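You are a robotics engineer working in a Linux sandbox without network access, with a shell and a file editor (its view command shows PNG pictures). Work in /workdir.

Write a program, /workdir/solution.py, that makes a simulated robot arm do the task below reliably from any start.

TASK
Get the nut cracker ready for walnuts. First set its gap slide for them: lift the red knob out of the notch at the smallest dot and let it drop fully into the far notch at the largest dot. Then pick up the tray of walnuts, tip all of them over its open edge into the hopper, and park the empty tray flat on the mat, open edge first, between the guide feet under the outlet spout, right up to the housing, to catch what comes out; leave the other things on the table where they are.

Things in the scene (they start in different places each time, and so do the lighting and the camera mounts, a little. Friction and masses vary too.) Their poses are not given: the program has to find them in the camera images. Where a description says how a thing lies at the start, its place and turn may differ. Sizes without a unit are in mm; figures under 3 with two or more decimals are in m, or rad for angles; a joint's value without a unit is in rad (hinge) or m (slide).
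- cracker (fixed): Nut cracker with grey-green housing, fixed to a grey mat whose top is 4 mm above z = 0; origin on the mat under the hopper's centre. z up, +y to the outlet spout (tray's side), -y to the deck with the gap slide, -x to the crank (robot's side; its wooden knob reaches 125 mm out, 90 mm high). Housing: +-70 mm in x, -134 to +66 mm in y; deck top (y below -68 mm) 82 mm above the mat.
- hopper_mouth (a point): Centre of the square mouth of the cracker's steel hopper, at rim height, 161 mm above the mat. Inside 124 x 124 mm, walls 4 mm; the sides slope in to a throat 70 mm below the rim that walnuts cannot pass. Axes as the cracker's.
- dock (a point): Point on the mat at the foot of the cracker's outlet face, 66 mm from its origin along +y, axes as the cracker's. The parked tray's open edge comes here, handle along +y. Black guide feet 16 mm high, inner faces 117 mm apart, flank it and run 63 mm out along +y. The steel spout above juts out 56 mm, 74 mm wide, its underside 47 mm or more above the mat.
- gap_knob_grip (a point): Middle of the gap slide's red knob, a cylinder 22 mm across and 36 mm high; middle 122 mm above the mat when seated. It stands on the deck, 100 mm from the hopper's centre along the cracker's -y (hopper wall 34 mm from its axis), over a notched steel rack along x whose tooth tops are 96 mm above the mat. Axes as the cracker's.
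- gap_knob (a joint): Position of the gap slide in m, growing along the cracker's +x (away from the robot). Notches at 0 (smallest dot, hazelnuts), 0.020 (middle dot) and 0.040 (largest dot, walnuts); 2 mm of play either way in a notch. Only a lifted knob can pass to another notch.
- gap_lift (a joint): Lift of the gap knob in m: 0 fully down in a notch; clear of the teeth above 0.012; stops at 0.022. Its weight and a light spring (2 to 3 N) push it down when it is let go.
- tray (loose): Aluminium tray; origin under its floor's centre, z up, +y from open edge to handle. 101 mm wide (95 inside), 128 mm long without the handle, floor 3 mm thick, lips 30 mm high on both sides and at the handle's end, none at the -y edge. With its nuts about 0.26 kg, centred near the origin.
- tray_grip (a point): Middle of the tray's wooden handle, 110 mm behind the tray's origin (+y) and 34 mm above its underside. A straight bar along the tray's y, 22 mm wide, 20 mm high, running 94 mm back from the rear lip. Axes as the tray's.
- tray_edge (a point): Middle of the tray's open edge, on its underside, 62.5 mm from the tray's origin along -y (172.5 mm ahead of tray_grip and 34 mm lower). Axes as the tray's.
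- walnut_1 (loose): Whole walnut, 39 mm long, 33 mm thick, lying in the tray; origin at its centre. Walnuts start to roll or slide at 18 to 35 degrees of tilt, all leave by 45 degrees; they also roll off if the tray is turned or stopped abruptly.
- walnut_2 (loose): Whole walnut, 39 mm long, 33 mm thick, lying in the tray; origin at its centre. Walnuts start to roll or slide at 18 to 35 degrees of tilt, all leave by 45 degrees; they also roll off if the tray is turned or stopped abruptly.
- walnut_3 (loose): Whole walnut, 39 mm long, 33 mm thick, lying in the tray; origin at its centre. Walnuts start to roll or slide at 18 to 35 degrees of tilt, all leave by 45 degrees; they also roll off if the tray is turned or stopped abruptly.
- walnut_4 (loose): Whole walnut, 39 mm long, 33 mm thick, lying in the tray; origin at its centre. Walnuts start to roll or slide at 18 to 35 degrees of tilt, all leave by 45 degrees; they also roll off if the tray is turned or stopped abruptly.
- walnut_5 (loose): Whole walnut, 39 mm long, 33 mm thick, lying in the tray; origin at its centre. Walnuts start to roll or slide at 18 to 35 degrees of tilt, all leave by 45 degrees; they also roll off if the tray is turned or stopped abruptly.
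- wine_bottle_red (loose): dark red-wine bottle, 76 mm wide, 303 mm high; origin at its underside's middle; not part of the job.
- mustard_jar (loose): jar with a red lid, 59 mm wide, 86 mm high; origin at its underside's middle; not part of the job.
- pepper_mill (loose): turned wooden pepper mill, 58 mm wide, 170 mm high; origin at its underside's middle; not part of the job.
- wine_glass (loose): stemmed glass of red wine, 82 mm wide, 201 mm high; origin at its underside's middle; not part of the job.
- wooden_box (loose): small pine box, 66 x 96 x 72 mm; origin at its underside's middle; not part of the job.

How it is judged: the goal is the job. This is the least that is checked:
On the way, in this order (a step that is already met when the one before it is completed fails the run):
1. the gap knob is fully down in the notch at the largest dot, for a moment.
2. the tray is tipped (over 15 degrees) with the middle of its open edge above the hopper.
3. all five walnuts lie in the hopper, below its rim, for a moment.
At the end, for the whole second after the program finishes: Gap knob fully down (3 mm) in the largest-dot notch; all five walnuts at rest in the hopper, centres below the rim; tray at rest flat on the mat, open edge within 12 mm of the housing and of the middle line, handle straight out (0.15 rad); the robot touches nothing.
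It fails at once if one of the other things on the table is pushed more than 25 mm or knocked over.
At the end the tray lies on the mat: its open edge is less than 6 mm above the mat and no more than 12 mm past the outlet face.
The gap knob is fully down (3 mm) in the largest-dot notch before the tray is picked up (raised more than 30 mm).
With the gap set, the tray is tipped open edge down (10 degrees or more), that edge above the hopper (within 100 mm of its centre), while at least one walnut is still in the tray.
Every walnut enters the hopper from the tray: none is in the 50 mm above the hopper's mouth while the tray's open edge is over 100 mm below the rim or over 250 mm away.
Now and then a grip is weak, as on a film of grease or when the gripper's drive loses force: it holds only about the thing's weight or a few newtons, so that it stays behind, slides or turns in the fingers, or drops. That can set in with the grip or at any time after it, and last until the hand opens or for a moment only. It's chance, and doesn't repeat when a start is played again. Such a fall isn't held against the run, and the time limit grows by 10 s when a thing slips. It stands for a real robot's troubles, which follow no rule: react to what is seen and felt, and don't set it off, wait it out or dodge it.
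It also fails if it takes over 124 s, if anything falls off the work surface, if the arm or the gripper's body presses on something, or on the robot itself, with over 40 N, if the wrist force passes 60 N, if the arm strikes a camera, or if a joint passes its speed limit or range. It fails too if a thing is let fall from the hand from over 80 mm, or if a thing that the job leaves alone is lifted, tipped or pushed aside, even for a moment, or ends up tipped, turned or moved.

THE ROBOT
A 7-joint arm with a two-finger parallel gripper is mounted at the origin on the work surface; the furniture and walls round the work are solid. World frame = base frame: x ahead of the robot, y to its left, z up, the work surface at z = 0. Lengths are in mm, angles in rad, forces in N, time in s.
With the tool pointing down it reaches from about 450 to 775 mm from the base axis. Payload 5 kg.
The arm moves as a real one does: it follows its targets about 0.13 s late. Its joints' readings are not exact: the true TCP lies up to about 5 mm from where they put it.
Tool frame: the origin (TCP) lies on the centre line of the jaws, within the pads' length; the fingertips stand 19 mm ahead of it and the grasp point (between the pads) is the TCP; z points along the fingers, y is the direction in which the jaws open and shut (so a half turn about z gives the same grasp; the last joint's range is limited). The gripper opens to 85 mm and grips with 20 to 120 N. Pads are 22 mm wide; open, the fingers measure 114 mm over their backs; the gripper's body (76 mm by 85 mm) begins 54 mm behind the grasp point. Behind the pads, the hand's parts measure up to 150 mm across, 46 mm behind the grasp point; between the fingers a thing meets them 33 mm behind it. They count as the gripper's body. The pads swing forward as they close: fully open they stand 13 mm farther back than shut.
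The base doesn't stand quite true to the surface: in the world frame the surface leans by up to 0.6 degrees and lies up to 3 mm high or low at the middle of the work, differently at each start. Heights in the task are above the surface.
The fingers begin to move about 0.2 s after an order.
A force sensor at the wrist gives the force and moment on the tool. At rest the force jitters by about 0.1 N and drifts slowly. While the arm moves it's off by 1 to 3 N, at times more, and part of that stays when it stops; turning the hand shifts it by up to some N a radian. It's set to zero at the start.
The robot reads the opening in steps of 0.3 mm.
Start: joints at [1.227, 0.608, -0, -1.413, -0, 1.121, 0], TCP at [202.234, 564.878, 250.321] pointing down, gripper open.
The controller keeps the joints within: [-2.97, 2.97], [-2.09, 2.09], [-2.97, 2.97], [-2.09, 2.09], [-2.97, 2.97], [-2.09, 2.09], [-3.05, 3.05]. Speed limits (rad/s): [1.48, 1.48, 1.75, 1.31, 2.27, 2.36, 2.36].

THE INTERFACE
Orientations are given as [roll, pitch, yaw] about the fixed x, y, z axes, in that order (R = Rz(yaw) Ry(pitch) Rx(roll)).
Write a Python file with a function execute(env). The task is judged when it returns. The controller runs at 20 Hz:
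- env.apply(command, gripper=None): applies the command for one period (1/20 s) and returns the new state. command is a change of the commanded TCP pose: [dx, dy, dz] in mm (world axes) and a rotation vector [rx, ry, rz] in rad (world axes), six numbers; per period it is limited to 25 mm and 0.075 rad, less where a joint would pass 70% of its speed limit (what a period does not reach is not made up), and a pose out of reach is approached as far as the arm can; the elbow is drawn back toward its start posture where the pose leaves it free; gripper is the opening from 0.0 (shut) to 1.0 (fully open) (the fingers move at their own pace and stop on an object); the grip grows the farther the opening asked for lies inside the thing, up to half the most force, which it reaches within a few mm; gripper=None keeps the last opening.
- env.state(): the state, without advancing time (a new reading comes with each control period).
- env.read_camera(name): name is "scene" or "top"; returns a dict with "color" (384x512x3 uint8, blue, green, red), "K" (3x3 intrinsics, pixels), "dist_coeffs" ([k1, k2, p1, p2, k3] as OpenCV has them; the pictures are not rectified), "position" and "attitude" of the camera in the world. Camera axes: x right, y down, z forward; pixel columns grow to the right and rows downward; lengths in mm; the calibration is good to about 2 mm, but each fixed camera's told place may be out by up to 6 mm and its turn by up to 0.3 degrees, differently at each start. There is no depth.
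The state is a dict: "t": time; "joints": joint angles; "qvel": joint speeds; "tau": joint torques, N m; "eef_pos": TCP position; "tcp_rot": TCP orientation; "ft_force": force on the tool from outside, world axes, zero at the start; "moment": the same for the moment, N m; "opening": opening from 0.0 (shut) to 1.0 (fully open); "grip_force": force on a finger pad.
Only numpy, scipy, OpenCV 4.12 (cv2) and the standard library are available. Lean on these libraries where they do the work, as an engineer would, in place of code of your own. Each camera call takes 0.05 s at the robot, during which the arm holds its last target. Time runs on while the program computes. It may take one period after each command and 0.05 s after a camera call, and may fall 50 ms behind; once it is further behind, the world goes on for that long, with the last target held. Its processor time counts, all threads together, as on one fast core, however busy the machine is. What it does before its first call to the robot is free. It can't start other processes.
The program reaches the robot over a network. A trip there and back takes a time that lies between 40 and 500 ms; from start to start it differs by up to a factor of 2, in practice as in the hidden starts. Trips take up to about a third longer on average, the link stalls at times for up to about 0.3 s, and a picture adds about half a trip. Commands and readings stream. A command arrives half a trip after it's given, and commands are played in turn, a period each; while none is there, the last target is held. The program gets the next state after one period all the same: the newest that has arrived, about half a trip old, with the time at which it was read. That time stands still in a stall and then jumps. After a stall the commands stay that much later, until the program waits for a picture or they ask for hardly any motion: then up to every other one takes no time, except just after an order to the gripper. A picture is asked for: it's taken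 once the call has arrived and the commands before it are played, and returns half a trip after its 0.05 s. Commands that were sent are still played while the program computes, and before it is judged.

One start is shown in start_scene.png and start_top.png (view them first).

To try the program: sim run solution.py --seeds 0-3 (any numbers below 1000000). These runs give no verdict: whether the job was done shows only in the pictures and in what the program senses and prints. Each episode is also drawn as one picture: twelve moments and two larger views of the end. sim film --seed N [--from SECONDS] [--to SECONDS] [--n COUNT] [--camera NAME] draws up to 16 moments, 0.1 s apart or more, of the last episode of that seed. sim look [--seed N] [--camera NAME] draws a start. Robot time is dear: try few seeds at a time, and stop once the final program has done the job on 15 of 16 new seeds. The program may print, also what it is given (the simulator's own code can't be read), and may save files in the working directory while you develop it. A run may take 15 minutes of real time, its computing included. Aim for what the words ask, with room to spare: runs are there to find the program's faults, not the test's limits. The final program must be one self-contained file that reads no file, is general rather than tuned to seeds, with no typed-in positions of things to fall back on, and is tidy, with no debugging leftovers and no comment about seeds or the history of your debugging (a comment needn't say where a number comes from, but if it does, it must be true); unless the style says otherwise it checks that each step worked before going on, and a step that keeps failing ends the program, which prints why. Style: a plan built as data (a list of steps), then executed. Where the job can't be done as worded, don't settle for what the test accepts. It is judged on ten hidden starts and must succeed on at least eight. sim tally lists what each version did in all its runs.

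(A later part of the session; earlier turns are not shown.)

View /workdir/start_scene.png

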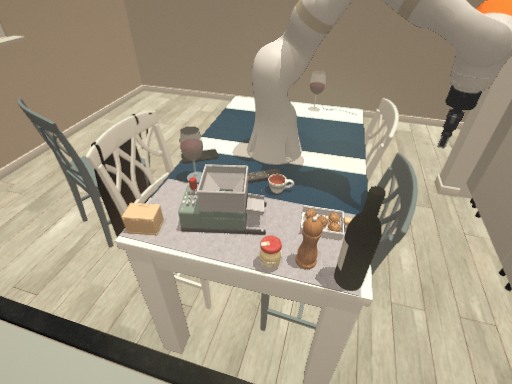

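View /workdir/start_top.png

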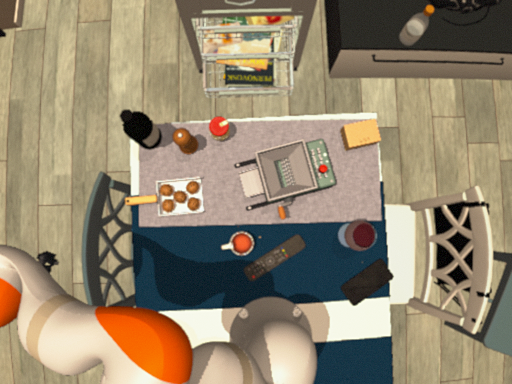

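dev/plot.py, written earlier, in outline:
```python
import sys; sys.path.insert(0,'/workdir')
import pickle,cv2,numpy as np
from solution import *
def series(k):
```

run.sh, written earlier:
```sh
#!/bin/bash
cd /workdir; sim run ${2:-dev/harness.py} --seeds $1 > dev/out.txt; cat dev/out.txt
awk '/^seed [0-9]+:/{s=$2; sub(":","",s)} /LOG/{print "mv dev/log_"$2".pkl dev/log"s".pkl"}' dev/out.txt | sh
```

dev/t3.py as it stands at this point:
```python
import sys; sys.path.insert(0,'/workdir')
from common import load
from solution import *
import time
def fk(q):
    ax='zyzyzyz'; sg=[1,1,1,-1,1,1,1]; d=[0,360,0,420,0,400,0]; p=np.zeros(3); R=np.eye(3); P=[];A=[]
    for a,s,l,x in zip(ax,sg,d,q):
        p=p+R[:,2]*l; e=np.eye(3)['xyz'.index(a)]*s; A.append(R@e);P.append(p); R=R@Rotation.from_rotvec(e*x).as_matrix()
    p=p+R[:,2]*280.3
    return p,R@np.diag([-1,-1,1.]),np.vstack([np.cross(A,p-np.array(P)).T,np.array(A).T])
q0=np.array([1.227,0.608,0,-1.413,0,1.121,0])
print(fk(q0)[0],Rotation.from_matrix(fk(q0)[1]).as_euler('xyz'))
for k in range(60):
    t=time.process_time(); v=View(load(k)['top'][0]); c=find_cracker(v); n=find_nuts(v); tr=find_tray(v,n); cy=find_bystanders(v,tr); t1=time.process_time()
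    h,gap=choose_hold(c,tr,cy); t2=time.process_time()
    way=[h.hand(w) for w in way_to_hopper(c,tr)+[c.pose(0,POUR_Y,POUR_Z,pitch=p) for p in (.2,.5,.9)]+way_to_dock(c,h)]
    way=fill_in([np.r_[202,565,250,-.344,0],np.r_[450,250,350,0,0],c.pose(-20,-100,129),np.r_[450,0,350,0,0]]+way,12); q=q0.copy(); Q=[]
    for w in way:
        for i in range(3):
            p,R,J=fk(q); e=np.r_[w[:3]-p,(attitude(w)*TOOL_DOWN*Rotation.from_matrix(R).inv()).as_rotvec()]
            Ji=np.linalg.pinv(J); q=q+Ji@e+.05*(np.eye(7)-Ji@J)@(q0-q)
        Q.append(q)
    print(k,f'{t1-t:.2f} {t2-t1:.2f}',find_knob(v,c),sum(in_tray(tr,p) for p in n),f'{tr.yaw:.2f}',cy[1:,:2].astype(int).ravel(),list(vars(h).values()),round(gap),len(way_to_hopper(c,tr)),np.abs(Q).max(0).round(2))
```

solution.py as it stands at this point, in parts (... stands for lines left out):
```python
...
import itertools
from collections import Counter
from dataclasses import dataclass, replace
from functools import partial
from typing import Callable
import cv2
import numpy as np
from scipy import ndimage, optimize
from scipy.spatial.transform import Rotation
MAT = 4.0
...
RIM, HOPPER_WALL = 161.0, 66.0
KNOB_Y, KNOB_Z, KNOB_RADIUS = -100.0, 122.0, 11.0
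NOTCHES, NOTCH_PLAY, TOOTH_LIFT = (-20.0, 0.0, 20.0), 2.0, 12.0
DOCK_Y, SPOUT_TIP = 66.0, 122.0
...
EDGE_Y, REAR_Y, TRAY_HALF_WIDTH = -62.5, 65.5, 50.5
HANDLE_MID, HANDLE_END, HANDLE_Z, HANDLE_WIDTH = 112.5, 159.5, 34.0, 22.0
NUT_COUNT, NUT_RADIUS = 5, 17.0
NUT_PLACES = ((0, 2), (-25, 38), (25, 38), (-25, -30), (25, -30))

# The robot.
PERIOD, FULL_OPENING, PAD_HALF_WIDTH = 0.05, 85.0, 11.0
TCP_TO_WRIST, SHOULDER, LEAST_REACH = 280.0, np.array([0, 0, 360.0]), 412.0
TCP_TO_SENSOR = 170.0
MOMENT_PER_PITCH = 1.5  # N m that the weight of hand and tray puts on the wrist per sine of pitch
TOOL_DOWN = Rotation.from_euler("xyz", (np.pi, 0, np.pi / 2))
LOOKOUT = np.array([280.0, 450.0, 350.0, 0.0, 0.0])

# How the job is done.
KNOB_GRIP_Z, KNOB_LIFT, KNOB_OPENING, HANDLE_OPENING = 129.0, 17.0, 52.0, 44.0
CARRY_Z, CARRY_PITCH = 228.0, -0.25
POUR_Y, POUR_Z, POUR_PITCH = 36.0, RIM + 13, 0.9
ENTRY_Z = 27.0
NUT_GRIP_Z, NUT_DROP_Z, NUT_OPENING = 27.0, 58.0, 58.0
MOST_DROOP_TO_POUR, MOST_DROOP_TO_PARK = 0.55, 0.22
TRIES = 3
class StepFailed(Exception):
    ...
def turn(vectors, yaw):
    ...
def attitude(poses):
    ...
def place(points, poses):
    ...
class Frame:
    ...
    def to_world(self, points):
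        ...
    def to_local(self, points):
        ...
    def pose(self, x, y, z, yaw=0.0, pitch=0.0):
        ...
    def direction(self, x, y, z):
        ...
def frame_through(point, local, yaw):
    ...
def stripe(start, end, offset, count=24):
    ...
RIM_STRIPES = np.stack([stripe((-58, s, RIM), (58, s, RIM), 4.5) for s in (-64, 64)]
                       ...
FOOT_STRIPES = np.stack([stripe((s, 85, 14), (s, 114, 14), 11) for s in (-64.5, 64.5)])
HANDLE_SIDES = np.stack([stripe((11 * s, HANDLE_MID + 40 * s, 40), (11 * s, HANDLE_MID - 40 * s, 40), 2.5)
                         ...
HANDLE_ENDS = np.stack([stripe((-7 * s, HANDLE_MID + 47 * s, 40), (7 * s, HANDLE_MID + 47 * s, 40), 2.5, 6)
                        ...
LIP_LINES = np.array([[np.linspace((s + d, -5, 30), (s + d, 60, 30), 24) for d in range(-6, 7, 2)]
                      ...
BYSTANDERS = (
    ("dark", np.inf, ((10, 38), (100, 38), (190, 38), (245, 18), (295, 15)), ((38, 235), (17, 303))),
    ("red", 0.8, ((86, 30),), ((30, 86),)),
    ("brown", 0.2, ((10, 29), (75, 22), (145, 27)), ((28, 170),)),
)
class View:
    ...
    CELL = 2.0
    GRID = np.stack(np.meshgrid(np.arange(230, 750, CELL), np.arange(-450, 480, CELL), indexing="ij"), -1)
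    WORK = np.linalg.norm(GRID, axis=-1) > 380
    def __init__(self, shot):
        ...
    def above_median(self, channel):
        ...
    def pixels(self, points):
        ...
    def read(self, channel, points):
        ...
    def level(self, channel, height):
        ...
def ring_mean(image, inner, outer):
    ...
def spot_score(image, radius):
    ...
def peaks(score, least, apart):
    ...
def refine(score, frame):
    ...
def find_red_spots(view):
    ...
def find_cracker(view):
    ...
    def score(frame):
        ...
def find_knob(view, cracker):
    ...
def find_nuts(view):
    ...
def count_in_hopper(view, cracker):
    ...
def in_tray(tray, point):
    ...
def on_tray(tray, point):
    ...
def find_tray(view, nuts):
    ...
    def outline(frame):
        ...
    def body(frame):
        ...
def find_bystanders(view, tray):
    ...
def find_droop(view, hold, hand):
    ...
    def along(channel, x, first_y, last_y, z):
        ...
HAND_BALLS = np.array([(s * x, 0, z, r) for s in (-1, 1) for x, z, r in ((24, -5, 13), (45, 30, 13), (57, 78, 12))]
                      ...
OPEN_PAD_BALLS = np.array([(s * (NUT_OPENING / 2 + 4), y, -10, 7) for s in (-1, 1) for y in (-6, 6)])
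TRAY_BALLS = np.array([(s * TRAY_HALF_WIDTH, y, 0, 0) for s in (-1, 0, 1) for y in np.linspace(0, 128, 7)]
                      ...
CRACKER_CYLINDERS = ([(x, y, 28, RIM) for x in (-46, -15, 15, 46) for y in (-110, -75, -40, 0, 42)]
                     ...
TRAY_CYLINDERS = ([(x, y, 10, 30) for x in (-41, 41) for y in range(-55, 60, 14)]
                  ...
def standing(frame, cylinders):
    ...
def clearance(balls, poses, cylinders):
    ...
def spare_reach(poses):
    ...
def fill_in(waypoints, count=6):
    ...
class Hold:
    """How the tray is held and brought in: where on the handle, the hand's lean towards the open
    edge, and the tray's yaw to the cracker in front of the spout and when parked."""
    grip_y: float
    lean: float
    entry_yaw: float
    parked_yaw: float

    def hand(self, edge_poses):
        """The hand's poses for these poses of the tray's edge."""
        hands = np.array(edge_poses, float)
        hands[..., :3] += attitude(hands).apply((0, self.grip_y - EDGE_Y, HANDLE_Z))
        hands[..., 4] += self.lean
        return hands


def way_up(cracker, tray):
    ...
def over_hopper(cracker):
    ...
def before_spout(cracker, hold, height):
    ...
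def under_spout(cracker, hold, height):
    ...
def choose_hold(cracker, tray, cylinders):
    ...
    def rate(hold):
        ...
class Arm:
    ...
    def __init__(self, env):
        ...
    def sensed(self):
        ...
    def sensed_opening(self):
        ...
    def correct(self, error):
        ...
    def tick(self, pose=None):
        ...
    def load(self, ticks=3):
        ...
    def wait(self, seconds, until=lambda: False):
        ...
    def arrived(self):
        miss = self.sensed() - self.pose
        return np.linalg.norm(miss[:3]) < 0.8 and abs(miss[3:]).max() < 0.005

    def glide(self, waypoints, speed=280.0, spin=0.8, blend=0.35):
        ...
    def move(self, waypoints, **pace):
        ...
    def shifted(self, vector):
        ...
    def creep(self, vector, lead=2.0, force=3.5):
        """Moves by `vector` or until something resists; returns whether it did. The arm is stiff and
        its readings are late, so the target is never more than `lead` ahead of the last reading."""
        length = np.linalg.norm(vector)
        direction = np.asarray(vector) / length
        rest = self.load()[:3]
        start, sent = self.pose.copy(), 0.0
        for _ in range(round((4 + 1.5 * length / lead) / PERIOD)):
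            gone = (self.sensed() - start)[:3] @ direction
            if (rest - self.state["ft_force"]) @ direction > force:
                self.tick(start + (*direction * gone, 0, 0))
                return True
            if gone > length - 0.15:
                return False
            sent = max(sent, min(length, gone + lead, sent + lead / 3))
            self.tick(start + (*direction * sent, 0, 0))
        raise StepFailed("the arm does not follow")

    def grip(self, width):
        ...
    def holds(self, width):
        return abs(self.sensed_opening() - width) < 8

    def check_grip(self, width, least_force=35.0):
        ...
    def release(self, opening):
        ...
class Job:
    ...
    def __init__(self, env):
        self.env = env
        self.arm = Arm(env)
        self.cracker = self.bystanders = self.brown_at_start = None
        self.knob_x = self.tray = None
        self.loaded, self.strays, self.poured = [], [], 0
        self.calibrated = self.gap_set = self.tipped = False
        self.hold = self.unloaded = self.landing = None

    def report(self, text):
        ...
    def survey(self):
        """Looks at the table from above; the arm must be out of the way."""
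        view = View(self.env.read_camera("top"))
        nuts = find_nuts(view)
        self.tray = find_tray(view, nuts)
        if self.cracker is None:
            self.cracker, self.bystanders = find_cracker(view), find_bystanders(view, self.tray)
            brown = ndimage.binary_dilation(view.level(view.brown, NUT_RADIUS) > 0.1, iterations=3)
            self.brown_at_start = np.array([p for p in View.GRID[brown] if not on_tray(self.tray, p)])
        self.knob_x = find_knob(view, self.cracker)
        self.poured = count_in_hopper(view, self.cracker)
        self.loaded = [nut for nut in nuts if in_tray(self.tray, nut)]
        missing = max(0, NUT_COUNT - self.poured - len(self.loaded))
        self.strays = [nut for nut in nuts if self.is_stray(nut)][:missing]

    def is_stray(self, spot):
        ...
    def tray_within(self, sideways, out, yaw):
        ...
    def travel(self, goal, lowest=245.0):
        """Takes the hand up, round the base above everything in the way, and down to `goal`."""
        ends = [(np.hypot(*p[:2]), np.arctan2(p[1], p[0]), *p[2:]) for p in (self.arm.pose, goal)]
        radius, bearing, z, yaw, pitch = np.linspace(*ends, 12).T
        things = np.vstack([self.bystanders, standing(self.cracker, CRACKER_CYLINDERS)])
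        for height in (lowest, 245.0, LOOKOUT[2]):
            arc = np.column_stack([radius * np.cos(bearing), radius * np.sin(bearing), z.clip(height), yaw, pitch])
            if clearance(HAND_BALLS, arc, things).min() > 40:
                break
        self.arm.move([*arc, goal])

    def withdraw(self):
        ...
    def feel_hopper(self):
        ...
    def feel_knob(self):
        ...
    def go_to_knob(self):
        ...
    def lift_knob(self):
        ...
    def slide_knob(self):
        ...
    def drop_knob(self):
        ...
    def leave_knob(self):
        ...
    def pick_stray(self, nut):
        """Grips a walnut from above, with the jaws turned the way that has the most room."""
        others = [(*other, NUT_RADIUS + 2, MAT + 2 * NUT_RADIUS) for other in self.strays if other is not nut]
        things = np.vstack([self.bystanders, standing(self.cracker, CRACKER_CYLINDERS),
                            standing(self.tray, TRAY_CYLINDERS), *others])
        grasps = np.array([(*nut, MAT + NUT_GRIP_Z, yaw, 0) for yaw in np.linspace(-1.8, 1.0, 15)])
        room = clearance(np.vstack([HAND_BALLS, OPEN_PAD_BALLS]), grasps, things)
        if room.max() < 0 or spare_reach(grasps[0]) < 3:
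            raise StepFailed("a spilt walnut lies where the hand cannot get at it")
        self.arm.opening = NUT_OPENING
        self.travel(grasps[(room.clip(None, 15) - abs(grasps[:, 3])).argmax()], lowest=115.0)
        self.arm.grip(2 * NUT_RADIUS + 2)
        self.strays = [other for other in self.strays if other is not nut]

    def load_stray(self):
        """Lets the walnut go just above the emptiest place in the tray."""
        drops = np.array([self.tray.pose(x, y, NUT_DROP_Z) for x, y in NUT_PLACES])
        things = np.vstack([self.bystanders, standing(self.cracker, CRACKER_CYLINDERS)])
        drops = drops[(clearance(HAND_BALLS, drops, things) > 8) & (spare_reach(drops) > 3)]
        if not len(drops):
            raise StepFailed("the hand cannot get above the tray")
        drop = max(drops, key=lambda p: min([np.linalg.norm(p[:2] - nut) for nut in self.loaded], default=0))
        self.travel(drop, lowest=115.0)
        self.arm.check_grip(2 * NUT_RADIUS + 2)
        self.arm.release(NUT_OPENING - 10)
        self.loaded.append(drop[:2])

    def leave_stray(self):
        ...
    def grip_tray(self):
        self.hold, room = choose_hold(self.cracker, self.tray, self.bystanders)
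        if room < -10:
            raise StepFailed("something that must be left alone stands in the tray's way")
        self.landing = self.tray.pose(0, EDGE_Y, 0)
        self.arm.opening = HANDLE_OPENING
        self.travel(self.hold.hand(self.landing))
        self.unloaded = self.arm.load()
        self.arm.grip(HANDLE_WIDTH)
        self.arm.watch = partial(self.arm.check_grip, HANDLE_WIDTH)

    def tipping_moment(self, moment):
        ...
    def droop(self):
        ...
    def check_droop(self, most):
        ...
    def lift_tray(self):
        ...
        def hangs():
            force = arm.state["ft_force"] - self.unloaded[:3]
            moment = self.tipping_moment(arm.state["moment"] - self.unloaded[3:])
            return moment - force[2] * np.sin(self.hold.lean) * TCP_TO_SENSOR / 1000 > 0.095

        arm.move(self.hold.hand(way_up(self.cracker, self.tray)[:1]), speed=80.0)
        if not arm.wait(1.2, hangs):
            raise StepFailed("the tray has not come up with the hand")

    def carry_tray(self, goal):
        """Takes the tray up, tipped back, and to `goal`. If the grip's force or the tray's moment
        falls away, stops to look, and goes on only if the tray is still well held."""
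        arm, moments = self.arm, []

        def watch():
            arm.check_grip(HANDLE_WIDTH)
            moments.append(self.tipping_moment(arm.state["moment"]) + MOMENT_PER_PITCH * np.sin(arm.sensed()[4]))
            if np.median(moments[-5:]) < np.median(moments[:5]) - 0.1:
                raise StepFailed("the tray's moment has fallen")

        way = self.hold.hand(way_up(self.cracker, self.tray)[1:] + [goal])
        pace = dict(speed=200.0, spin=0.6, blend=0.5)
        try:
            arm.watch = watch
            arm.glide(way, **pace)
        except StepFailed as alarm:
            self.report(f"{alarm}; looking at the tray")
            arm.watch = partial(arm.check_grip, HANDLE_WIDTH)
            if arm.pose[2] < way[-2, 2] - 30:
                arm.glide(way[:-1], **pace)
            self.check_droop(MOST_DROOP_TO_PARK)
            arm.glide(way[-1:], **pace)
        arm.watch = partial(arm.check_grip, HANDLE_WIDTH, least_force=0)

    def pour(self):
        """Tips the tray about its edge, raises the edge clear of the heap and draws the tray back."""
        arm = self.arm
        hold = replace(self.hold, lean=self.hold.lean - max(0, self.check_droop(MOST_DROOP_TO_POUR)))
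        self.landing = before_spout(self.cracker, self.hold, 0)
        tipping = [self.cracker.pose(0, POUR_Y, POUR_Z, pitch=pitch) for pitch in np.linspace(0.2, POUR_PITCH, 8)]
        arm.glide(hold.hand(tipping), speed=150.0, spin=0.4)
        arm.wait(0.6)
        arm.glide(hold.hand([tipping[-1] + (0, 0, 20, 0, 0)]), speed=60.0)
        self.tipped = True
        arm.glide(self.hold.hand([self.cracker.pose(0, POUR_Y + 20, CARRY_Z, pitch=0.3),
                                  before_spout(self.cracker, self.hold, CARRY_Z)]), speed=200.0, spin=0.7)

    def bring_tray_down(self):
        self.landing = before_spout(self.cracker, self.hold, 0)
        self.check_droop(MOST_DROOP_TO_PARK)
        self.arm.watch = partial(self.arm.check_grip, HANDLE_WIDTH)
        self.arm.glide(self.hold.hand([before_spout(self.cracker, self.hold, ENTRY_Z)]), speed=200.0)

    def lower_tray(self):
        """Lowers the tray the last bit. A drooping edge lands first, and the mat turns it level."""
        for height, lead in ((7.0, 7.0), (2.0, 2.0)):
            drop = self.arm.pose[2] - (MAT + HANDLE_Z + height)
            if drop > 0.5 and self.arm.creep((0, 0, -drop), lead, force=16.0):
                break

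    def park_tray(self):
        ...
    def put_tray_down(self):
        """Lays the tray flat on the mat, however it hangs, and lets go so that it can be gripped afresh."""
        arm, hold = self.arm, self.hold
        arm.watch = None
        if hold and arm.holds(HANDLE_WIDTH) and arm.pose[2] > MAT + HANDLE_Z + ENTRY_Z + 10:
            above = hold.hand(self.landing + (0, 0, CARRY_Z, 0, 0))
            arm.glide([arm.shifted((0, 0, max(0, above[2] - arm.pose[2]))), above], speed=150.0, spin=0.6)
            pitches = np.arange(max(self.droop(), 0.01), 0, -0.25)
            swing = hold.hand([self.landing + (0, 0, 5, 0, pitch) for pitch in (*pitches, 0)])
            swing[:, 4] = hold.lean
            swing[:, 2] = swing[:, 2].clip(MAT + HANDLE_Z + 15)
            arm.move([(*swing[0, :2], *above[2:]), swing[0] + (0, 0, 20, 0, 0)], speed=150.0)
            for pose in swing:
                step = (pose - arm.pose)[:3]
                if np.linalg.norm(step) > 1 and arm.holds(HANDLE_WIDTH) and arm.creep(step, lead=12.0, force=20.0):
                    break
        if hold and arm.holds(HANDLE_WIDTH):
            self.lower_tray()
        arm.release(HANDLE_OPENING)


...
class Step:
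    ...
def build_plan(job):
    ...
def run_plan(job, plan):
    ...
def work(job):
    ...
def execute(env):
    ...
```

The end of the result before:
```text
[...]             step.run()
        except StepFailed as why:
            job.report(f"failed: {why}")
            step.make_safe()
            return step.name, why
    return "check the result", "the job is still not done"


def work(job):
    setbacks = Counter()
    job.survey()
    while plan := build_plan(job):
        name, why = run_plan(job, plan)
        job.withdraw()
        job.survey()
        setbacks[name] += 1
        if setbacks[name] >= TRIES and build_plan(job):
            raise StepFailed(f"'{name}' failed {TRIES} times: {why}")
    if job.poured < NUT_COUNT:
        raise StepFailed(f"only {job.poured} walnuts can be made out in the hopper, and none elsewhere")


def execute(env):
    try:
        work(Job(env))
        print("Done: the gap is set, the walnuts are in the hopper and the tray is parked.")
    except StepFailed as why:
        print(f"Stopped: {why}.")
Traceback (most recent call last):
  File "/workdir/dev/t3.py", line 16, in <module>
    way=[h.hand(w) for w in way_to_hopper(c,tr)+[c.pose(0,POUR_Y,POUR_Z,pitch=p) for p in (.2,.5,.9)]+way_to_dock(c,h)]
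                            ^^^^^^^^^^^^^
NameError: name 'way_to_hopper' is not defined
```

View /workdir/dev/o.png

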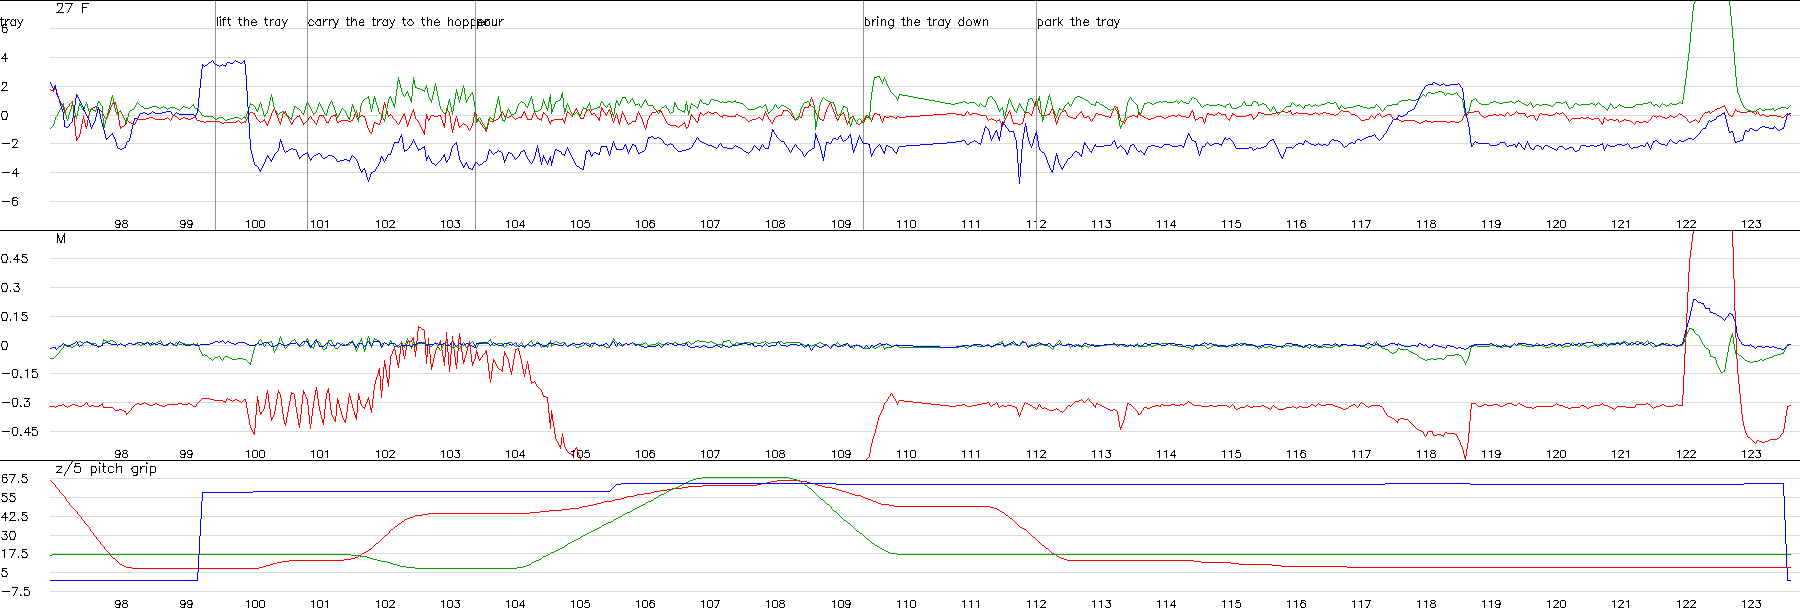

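```bash
cd /workdir; python3 - <<'E'
s=open('solution.py').read()
def rep(a,b,n=1):
    global s
    assert s.count(a)==n,(s.count(a),a); s=s.replace(a,b)
rep("TCP_TO_SENSOR = 170.0","TCP_TO_SENSOR = 185.0")
rep("/ 1000 > 0.095","/ 1000 > 0.085")
rep("length - 0.15","length - 0.4")
rep("miss[:3]) < 0.8","miss[:3]) < 1.0")
rep("return abs(self.sensed_opening() - width) < 8","return self.opening == 0 and abs(self.sensed_opening() - width) < 8")
rep("if hold and arm.holds","if arm.holds",2)
rep('''        self.arm.opening = HANDLE_OPENING
        self.travel(self.hold.hand(self.landing))
''','''        hand = self.hold.hand(self.landing)
        if clearance(HAND_BALLS, hand, standing(self.cracker, CRACKER_CYLINDERS)) < 0 or spare_reach(hand) < 0:
            raise StepFailed("the tray lies where the hand cannot get at its handle")
        self.arm.opening = HANDLE_OPENING
        self.travel(hand)
''')
rep('''            self.cracker, self.bystanders = find_cracker(view), find_bystanders(view, self.tray)
''','''            self.cracker, self.bystanders = find_cracker(view), find_bystanders(view, self.tray)
            self.fixtures = np.vstack([self.bystanders, standing(self.cracker, CRACKER_CYLINDERS)])
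''')
rep("self.cracker = self.bystanders = self.brown_at_start = None","self.cracker = self.bystanders = self.fixtures = self.brown_at_start = None")
rep("        things = np.vstack([self.bystanders, standing(self.cracker, CRACKER_CYLINDERS)])\n","",2)
rep("clearance(HAND_BALLS, arc, things)","clearance(HAND_BALLS, arc, self.fixtures)")
rep("clearance(HAND_BALLS, drops, things)","clearance(HAND_BALLS, drops, self.fixtures)")
rep('''np.vstack([self.bystanders, standing(self.cracker, CRACKER_CYLINDERS),
                            standing(self.tray, TRAY_CYLINDERS), *others])''',"np.vstack([self.fixtures, standing(self.tray, TRAY_CYLINDERS), *others])")
rep("clearance(HAND_BALLS, hand, standing(self.cracker, CRACKER_CYLINDERS)) < 0 or spare_reach(hand) < 0","clearance(HAND_BALLS, hand, self.fixtures)[0] < -10 or spare_reach(hand)[0] < 0")
rep("spare_reach(grasps[0]) < 3","spare_reach(grasps).min() < 3")
s=s.replace("self.fixtures","self.obstacles")
open('solution.py','w').write(s)
s=open('dev/t3.py').read()
s=s.replace("way_to_hopper(c,tr)+","way_up(c,tr)+[over_hopper(c)]+").replace("way_to_dock(c,h)","[c.pose(0,56,CARRY_Z,pitch=.3),before_spout(c,h,CARRY_Z),before_spout(c,h,27),under_spout(c,h,0)]").replace("len(way_to_hopper(c,tr))","len(way_up(c,tr))").replace("cy[1:,:2].astype(int).ravel(),","")
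s=s.replace("    print(k,","    if gap<20 or find_knob(v,c)!=-20 or sum(in_tray(tr,p) for p in n)!=5 or np.abs(Q).max(0)[3]>2.03: print(k,")
open('dev/t3.py','w').write(s)
E
cd dev; python3 t3.py
echo "[('carry the tray to the hopper',1.1,0.1,21.6)]" > faults.txt; ./run.sh 40 dev/fault.py
echo "[('bring the tray down',1.75,99,30)]" > faults.txt; ./run.sh 56 dev/fault.py
echo "[('carry the tray to the hopper',0.25,99,21.7)]" > faults.txt; ./run.sh 57 dev/fault.py
echo "[('slide the knob',2.2,99,22.6),('  pour',2.0,0.4,21.8)]" > faults.txt; ./run.sh 39 dev/fault.py
```

```text
[202.21952638 564.83691943 250.37314178] [3.14159265e+00 4.07346410e-04 1.22700000e+00]
22 0.74 0.02 -20.0 5 0.46 [90, 0, 0, 0] 80 2 [1.23 0.72 0.34 2.04 0.9  1.49 2.42]
27 0.69 0.02 -20.0 5 -0.25 [84, 0.3, 0, 0] 12 2 [1.23 0.8  0.48 2.03 0.94 1.72 2.57]
33 0.69 0.02 -20.0 5 -0.00 [90, 0, 0, 0] 22 2 [1.23 0.82 0.31 2.03 0.93 1.44 2.38]
38 0.65 0.02 -20.0 5 -0.23 [84, 0.3, 0, 0] 18 2 [1.23 0.81 0.49 2.02 0.93 1.71 2.55]
39 0.67 0.02 -20.0 5 -0.05 [84, 0.3, 0, 0] 10 2 [1.23 0.84 0.45 1.98 1.13 1.54 2.49]
40 0.69 0.02 -20.0 5 -0.45 [90, 0, 0, 0.04] 13 2 [1.23 0.82 0.28 1.9  0.9  1.46 2.3 ]
44 0.70 0.02 -20.0 5 -0.03 [104, 0, 0.2, 0.04] 17 2 [1.23 0.79 0.28 1.91 0.91 1.46 2.29]
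51 0.65 0.02 -20.0 5 -0.15 [84, 0.3, -0.1, -0.04] 19 2 [1.23 0.8  0.49 2.03 0.96 1.69 2.57]
55 0.69 0.02 -20.0 5 0.80 [104, 0, 0.2, 0.04] -15 2 [1.23 0.86 0.26 1.95 0.86 1.44 2.19]
56 0.72 0.02 -20.0 5 -0.28 [104, 0, -0.2, -0.04] 21 2 [1.23 0.82 0.34 2.04 0.78 1.63 2.48]
seed 40: ran (70.05 s, 1.18 s of it while the program computed)
  peaks (forces smoothed over 0.04 s; joint_speed as a share of its limit): {'wrist_N': 20.96, 'joint_speed': 0.52}
  printed:
    LOG 8de615
      0.0 s  feel for the hopper
     12.6 s  feel for the knob
     22.2 s  lift the knob
     25.5 s  slide the knob
     30.9 s  drop the knob
     35.9 s  grip the tray
     40.4 s  lift the tray
     41.5 s  carry the tray to the hopper
     43.4 s  pour
     50.7 s  bring the tray down
     53.5 s  park the tray
    Done: the gap is set, the walnuts are in the hopper and the tray is parked.
seed 40 drawn, picture: /workdir/pics/film_76_40.png
1 run
seed 56: ran (83.5 s, 1.82 s of it while the program computed)
  peaks (forces smoothed over 0.04 s; joint_speed as a share of its limit): {'wrist_N': 58.53, 'joint_speed': 0.6}
  printed:
    LOG 3c1d8d
      0.0 s  feel for the hopper
     13.7 s  feel for the knob
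     21.1 s  lift the knob
     24.4 s  slide the knob
     30.1 s  drop the knob
     35.3 s  grip the tray
     40.4 s  lift the tray
     41.7 s  carry the tray to the hopper
     44.2 s  pour
     51.6 s  bring the tray down
     54.3 s  park the tray
     54.8 s  failed: the grip has lost its force
     60.4 s  grip the tray
     65.7 s  lift the tray
     66.8 s  park the tray
    Done: the gap is set, the walnuts are in the hopper and the tray is parked.
seed 56 drawn, picture: /workdir/pics/film_77_56.png
1 run
seed 57: ran (60.37 s, 0.63 s of it while the program computed)
  peaks (forces smoothed over 0.04 s; joint_speed as a share of its limit): {'wrist_N': 26.27, 'joint_speed': 0.35}
  printed:
    LOG e8add2
      0.0 s  feel for the hopper
     11.7 s  feel for the knob
     20.5 s  lift the knob
     24.1 s  slide the knob
     30.6 s  drop the knob
     36.5 s  grip the tray
     41.7 s  lift the tray
     43.1 s  carry the tray to the hopper
     44.9 s  the tray's moment has fallen; looking at the tray
     45.8 s  failed: the tray has turned 47 degrees in the fingers
    Stopped: the arm does not follow.
seed 57 drawn, picture: /workdir/pics/film_78_57.png
1 run
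seed 39: ran (73.89 s, 1.44 s of it while the program computed)
  peaks (forces smoothed over 0.04 s; joint_speed as a share of its limit): {'wrist_N': 23.78, 'joint_speed': 0.55}
  printed:
    LOG df4126
      0.0 s  feel for the hopper
      9.8 s  feel for the knob
     16.4 s  lift the knob
     19.5 s  slide the knob
     22.9 s  failed: the knob is caught in a notch
     27.0 s  go to the knob
     31.4 s  lift the knob
     33.8 s  slide the knob
     36.4 s  drop the knob
     41.1 s  grip the tray
     46.4 s  lift the tray
     47.6 s  carry the tray to the hopper
     49.6 s  pour
     56.7 s  bring the tray down
     59.1 s  park the tray
    Done: the gap is set, the walnuts are in the hopper and the tray is parked.
seed 39 drawn, picture: /workdir/pics/film_79_39.png
1 run
```

```bash
cd /workdir/dev; python3 plot.py 56:51:60 57:42:61 39:47:72; python3 - <<'E'
from plot import *
np.set_printoptions(precision=1,suppress=True,linewidth=200)
d=series(56)
for i in np.where((d['t']>54.3)&(d['t']<56.5))[0][::2]: print(round(d['t'][i],2),d['p'][i],d['F'][i],d['op'][i].round(1),d['gf'][i].round(1))
d=series(57)
for i in np.where((d['t']>50))[0][::10]: print(round(d['t'][i],2),d['p'][i],d['F'][i],d['op'][i].round(1),d['gf'][i].round(1))
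E
```

View /workdir/dev/o.png

View /workdir/pics/film_78_57.png

```text
54.35 [434.  180.3 119.8] [ 0.7  0.6 -1.8] 21.0 60.9
54.48 [433.9 180.3  95.7] [-0.7  0.8 -2.5] 21.0 60.9
54.58 [433.7 180.2  80.6] [-0.6  1.3 -3.8] 21.0 60.9
54.65 [433.7 180.2  72.6] [-0.2  0.5 -3.3] 21.0 60.9
54.78 [433.6 180.1  66.4] [-0.2  0.7 -0.6] 29.6 0.0
54.86 [433.5 179.4  65.4] [-0.2  0.9 -0.3] 29.9 0.0
54.98 [432.5 176.2  65.1] [ 0.4  1.  -0.3] 29.9 0.0
55.07 [431.2 171.6  65. ] [0.5 0.2 0.7] 29.9 0.0
55.14 [429.7 166.6  65. ] [0.1 0.7 0.3] 29.9 0.0
55.26 [427.2 158.1  65. ] [ 0.1 -0.6 -0. ] 29.9 0.1
55.38 [426.1 154.2  65. ] [ 0.6 -0.1  0.5] 29.9 0.2
55.47 [426.  153.6  63.9] [0.5 0.5 1.3] 29.9 0.2
55.58 [425.8 153.5  60.1] [ 0.5 -0.1  0.1] 29.9 0.2
55.68 [425.8 153.4  58.5] [ 0.6 -0.   0.2] 29.9 0.2
55.77 [425.8 153.4  58.1] [ 0.1 -0.1  0.5] 29.9 0.1
55.87 [425.8 153.4  58. ] [0.4 0.1 0.4] 29.9 0.1
55.96 [425.8 153.4  57.9] [0.2 0.3 0.6] 29.9 0.1
56.08 [425.8 153.4  56.3] [ 0.1 -0.1  0.4] 29.9 0.0
56.13 [425.8 153.4  54.6] [0.3 0.1 0.2] 29.9 0.0
56.28 [425.8 153.4  51.9] [0.8 0.2 0.3] 29.9 0.2
56.38 [425.8 153.4  51.3] [0.4 0.2 1.4] 29.9 0.5
56.48 [425.8 153.4  51.1] [0.3 0.1 2.8] 29.9 0.9
50.05 [444.7 238.9 265.9] [ 0.6 -0.3 -2.5] 21.9 11.3
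50.54 [446.8 227.5 265.9] [ 0.1  0.5 -1.8] 21.9 11.3
51.04 [457.  174.4 255.3] [-0.8 -0.7 -1.2] 21.9 11.3
51.54 [457.8 169.5 186.2] [-0.3 -0.9 -2.3] 21.9 11.3
52.04 [457.7 169.4 162.1] [ 0.4 -0.1 -2.2] 21.9 11.3
52.52 [457.7 169.4 162. ] [ 0.3 -0.1 -2.2] 21.9 11.3
53.04 [458.3 169.9 150.4] [4.  3.6 4.2] 21.9 20.0
53.54 [458.7 170.2 143.5] [7.3 6.2 3.7] 21.9 36.2
54.05 [458.8 170.3 142.5] [7.6 6.3 3.6] 21.9 36.6
54.54 [458.8 170.3 142.5] [7.9 6.1 3.8] 21.9 36.6
55.02 [458.8 170.3 142.5] [8.  6.1 3.7] 21.9 36.6
55.54 [458.8 170.3 142.5] [7.7 6.3 4. ] 21.9 36.6
56.05 [458.8 170.3 142.5] [7.9 6.3 3.8] 21.9 36.6
56.54 [458.8 170.3 142.5] [8.1 6.2 3.8] 21.9 36.6
57.05 [458.8 170.3 142.5] [7.9 6.1 3.8] 21.9 36.6
57.54 [458.8 170.3 142.5] [7.9 6.2 3.9] 21.9 36.5
58.05 [458.8 170.3 142.5] [7.8 6.1 3.9] 21.9 36.5
58.53 [458.8 170.3 142.5] [7.8 6.4 3.7] 21.9 36.4
```

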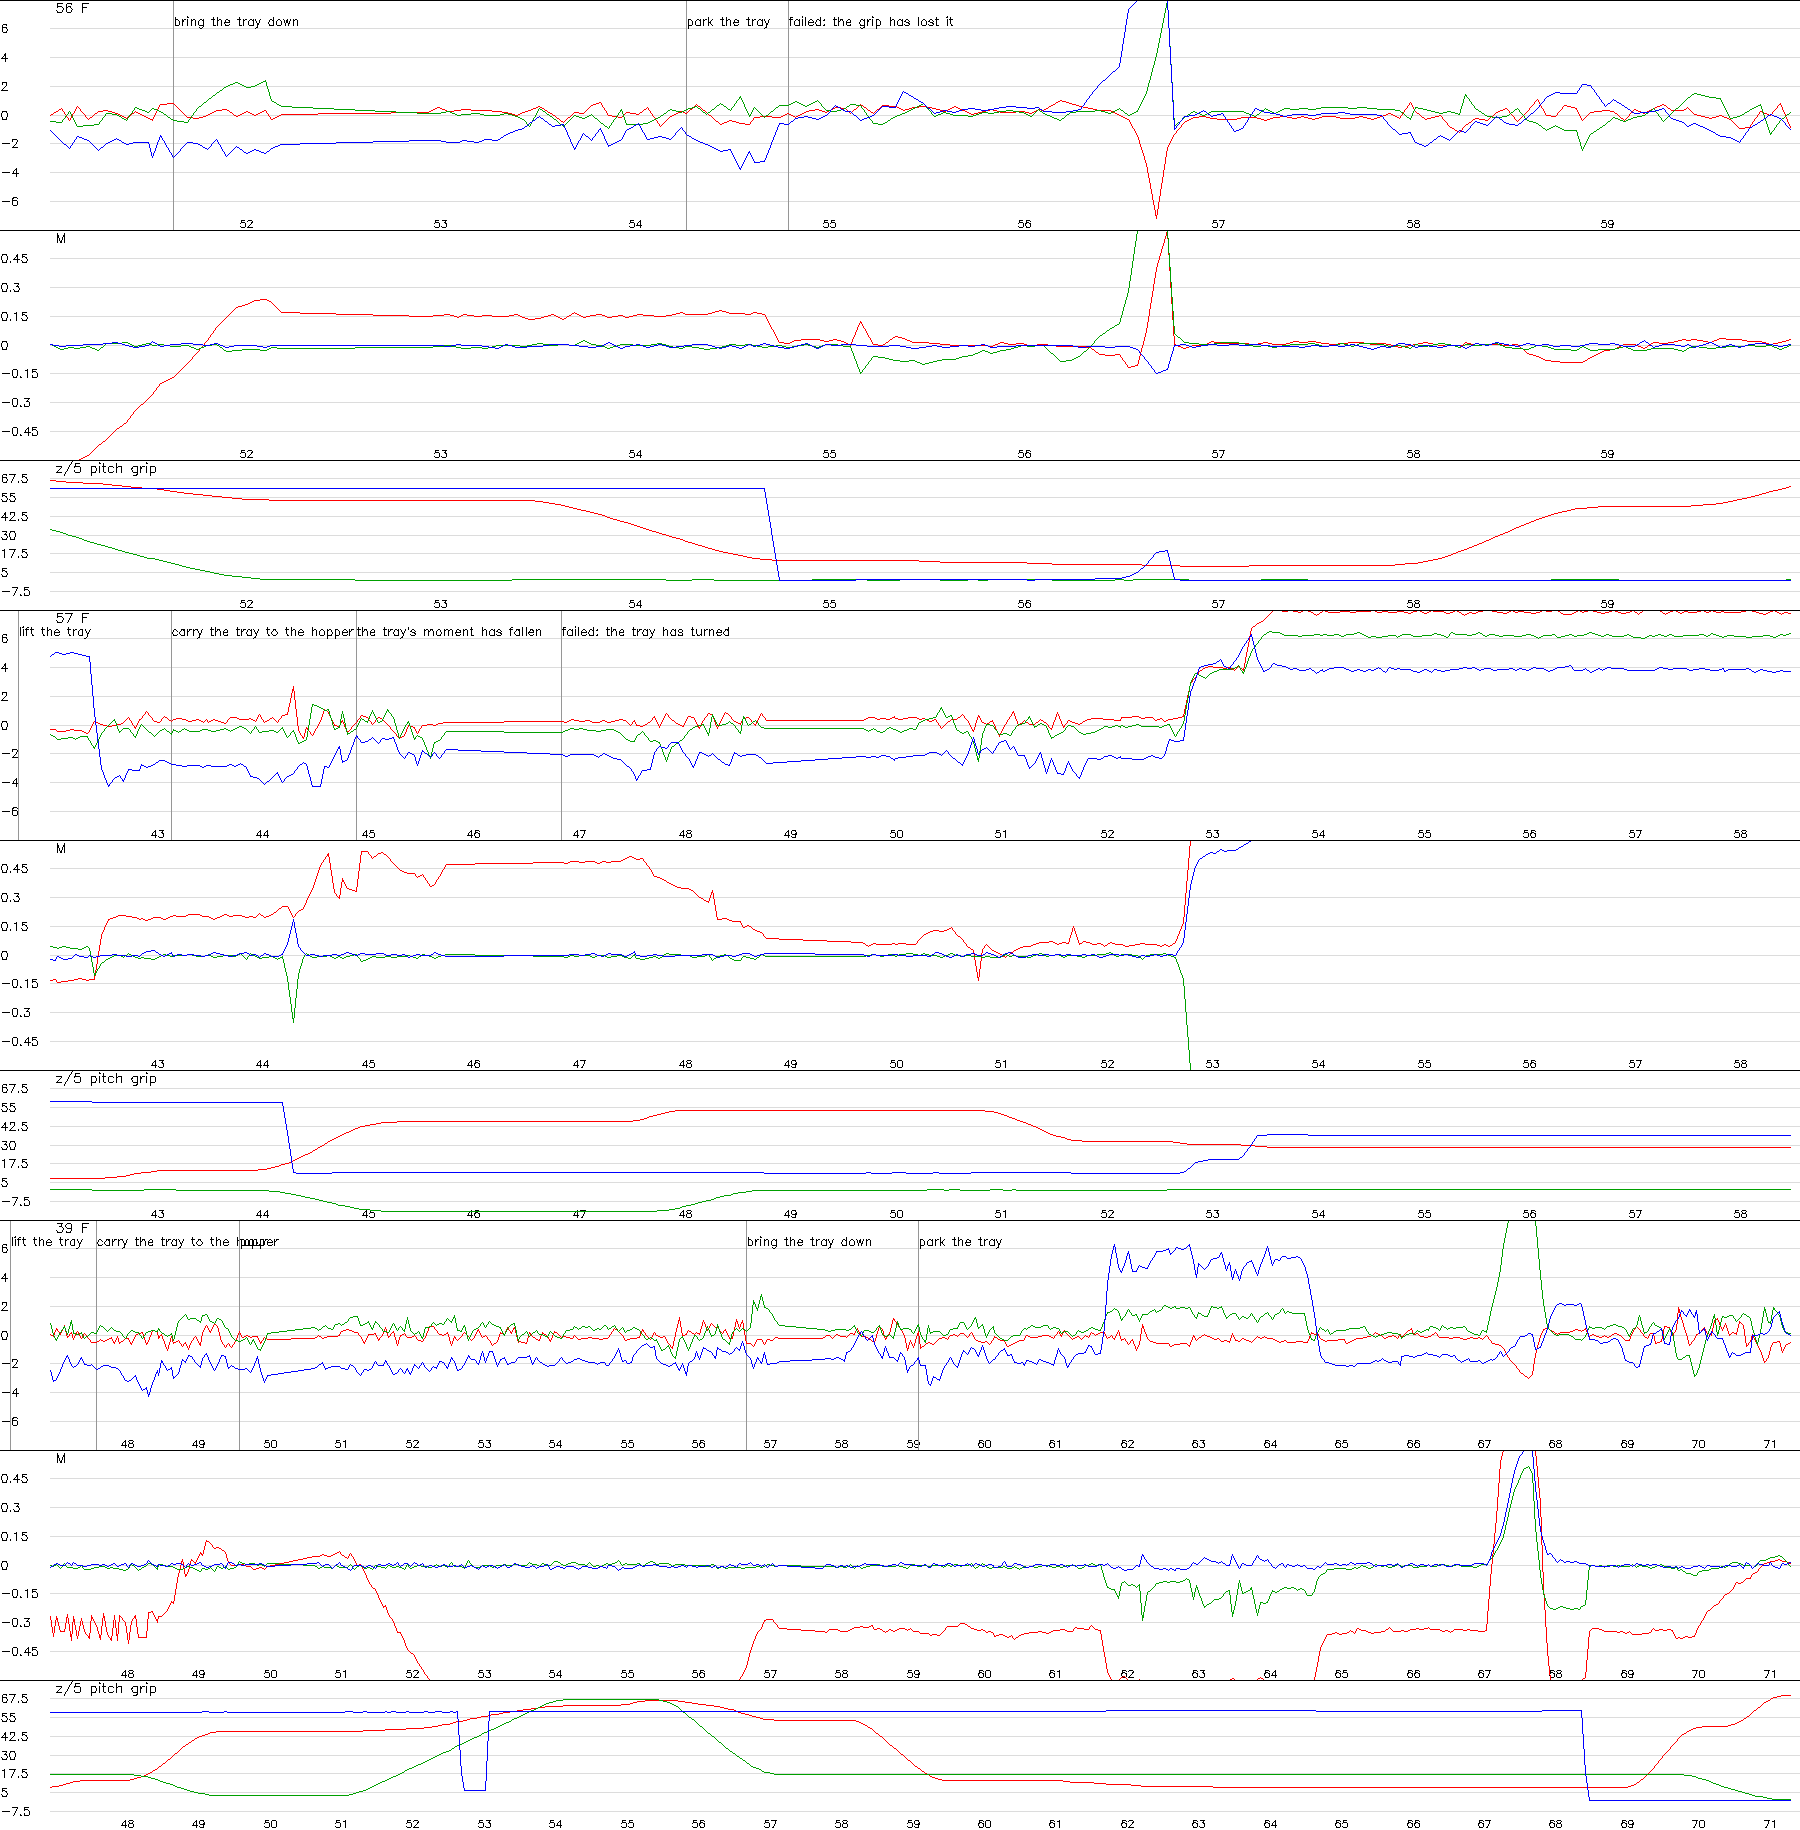

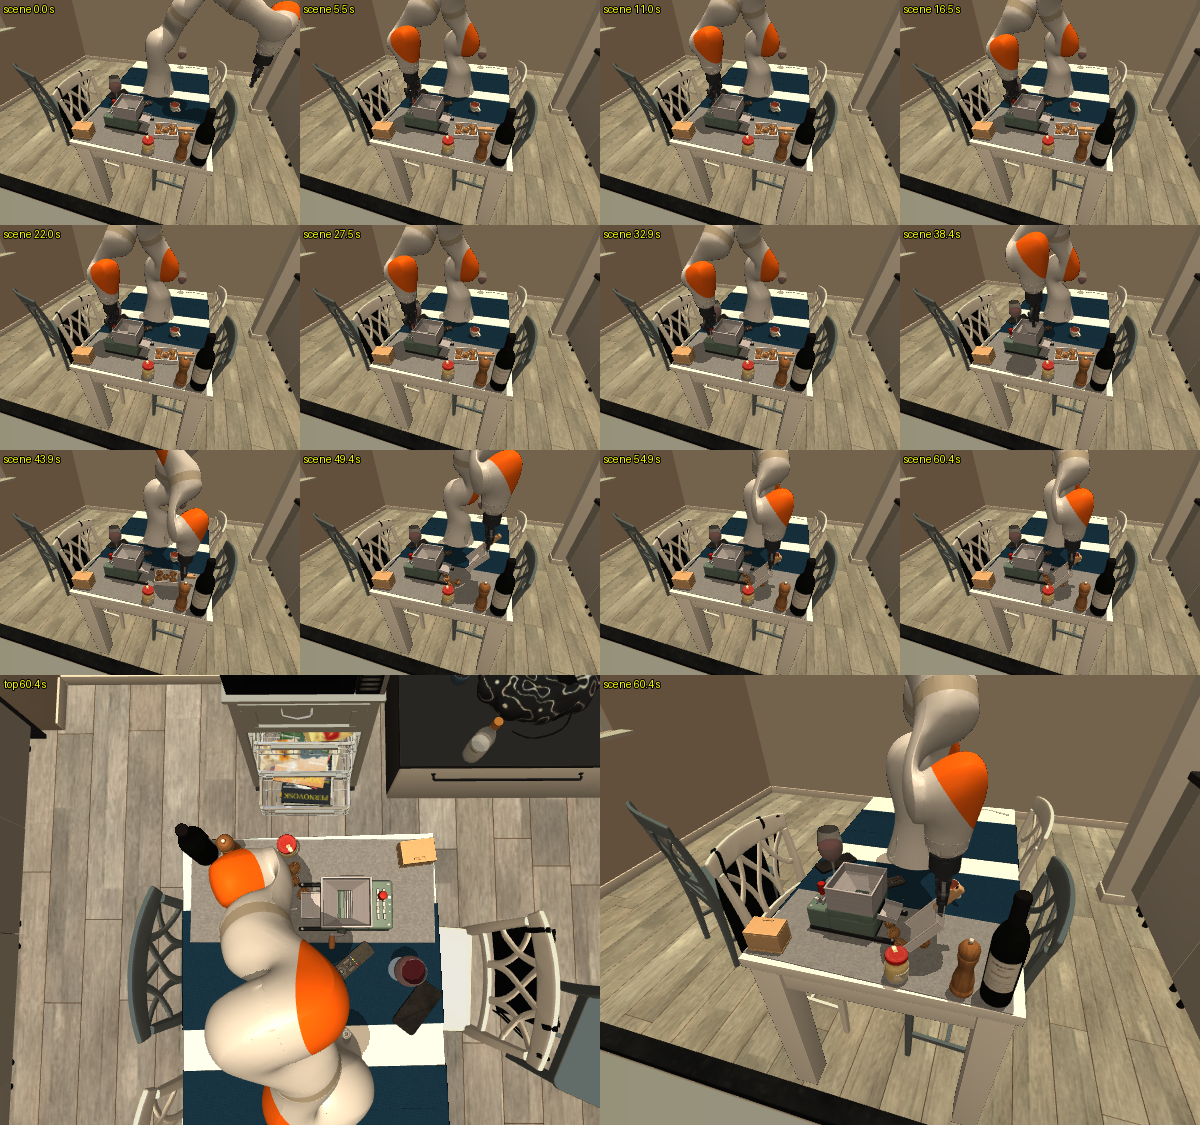

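```bash
cd /workdir; python3 - <<'E'
s=open('solution.py').read()
def rep(a,b,n=1):
    global s
    assert s.count(a)==n,(s.count(a),a); s=s.replace(a,b)
rep("- width) < 8","- width) < 0.2 * width")
rep("length - 0.4","length - lead / 5")
rep("((7.0, 7.0), (2.0, 2.0))","((7.0, 4.5), (2.0, 2.0))")
rep('''    def hand(self, edge_poses):''','''    def drooping(self, droop):
        """The hold after the tray has turned edge down in the fingers."""
        return replace(self, lean=self.lean - max(0, droop))

    def hand(self, edge_poses):''')
a=s.index('    def carry_tray'); b=s.index('    def bring_tray_down')
s=s[:a]+'''    def carry_tray(self, goal):
        """Takes the tray up, tipped back, and to `goal`. If its moment at the wrist falls away,
        stops to see how far it has turned in the fingers, and makes up for that."""
        arm, moments = self.arm, []
        still_held = partial(arm.check_grip, HANDLE_WIDTH, least_force=0)

        def watch():
            still_held()
            moments.append(self.tipping_moment(arm.state["moment"]) + MOMENT_PER_PITCH * np.sin(arm.sensed()[4]))
            if np.median(moments[-5:]) < np.median(moments[:5]) - 0.1:
                raise StepFailed("the tray's moment has fallen")

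        way = self.hold.hand(way_up(self.cracker, self.tray)[1:] + [goal])
        pace = dict(speed=200.0, spin=0.6, blend=0.5)
        try:
            arm.watch = watch
            arm.glide(way, **pace)
        except StepFailed as alarm:
            self.report(f"{alarm}; looking at the tray")
            arm.watch = still_held
            if arm.pose[2] < way[-2, 2] - 30:
                arm.glide(way[-2:-1], **pace)
            hand = self.hold.drooping(self.check_droop(MOST_DROOP_TO_POUR)).hand(goal)
            way = [(*arm.pose[:2], hand[2], arm.pose[3], hand[4]), hand]
            if clearance(HAND_BALLS, way, self.bystanders).min() < 5:
                raise StepFailed("there is no room to turn the tray level") from alarm
            arm.glide(way, **pace)
        arm.watch = still_held

    def pour(self):
        """Tips the tray about its edge, raises the edge clear of the heap and draws the tray back."""
        arm, hold = self.arm, self.hold.drooping(self.check_droop(MOST_DROOP_TO_POUR))
        self.landing = before_spout(self.cracker, self.hold, 0)
        tipping = [self.cracker.pose(0, POUR_Y, POUR_Z, pitch=pitch) for pitch in np.linspace(0.2, POUR_PITCH, 8)]
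        arm.glide(hold.hand(tipping), speed=150.0, spin=0.4)
        arm.wait(0.6)
        arm.glide(hold.hand([tipping[-1] + (0, 0, 20, 0, 0)]), speed=60.0)
        self.tipped = True
        arm.glide([hold.hand(self.cracker.pose(0, POUR_Y + 20, CARRY_Z, pitch=0.3)),
                   self.hold.hand(before_spout(self.cracker, self.hold, CARRY_Z))], speed=200.0, spin=0.7)

'''+s[b:]
open('solution.py','w').write(s)
E
cd dev
echo "[('carry the tray to the hopper',0.7,0.15,21.85)]" > faults.txt; ./run.sh 38 dev/fault.py
echo "[('bring the tray down',0.9,0.5,40)]" > faults.txt; ./run.sh 56 dev/fault.py
echo "[('bring the tray down',0.9,0.5,21.9)]" > faults.txt; ./run.sh 44 dev/fault.py
```

```text
seed 38: stopped at 46.01 s: the force at the wrist passed 60 N (46.01 s, 0.96 s of it while the program computed)
  peaks (forces smoothed over 0.04 s; joint_speed as a share of its limit): {'wrist_N': 60.03, 'joint_speed': 0.35}
  printed:
    LOG 42c360
      0.0 s  feel for the hopper
     11.2 s  feel for the knob
     19.4 s  lift the knob
     23.2 s  slide the knob
     29.5 s  drop the knob
     35.5 s  grip the tray
     41.6 s  lift the tray
     42.9 s  carry the tray to the hopper
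     45.5 s  pour
seed 38 drawn, picture: /workdir/pics/film_80_38.png
1 run
seed 56: ran (86.1 s, 2.02 s of it while the program computed)
  peaks (forces smoothed over 0.04 s; joint_speed as a share of its limit): {'wrist_N': 24.49, 'joint_speed': 0.6}
  printed:
    LOG 57cd32
      0.0 s  feel for the hopper
     13.9 s  feel for the knob
     21.3 s  lift the knob
     24.7 s  slide the knob
     30.3 s  drop the knob
     35.5 s  grip the tray
     40.6 s  lift the tray
     41.8 s  carry the tray to the hopper
     44.3 s  pour
     51.8 s  bring the tray down
     54.0 s  failed: the fingers are 27 mm apart, on a thing of 22 mm
     57.7 s  grip the tray
     62.9 s  lift the tray
     64.1 s  carry the tray to the spout
     66.0 s  bring the tray down
     68.7 s  park the tray
    Done: the gap is set, the walnuts are in the hopper and the tray is parked.
seed 56 drawn, picture: /workdir/pics/film_81_56.png
1 run
seed 44: ran (89.9 s, 2.39 s of it while the program computed)
  peaks (forces smoothed over 0.04 s; joint_speed as a share of its limit): {'wrist_N': 21.02, 'joint_speed': 0.46}
  printed:
    LOG 3a9f90
      0.0 s  feel for the hopper
     12.0 s  feel for the knob
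     17.5 s  lift the knob
     20.8 s  slide the knob
     26.0 s  drop the knob
     31.1 s  grip the tray
     36.3 s  lift the tray
     37.4 s  carry the tray to the hopper
     39.9 s  pour
     47.3 s  bring the tray down
     49.9 s  park the tray
     50.0 s  failed: the fingers are 16 mm apart, on a thing of 22 mm
     53.6 s  grip the tray
     58.7 s  lift the tray
     58.8 s  failed: the grip has lost its force
     62.3 s  grip the tray
     67.3 s  lift the tray
     68.5 s  carry the tray to the spout
     70.4 s  bring the tray down
     72.9 s  park the tray
    Done: the gap is set, the walnuts are in the hopper and the tray is parked.
seed 44 drawn, picture: /workdir/pics/film_82_44.png
1 run
```

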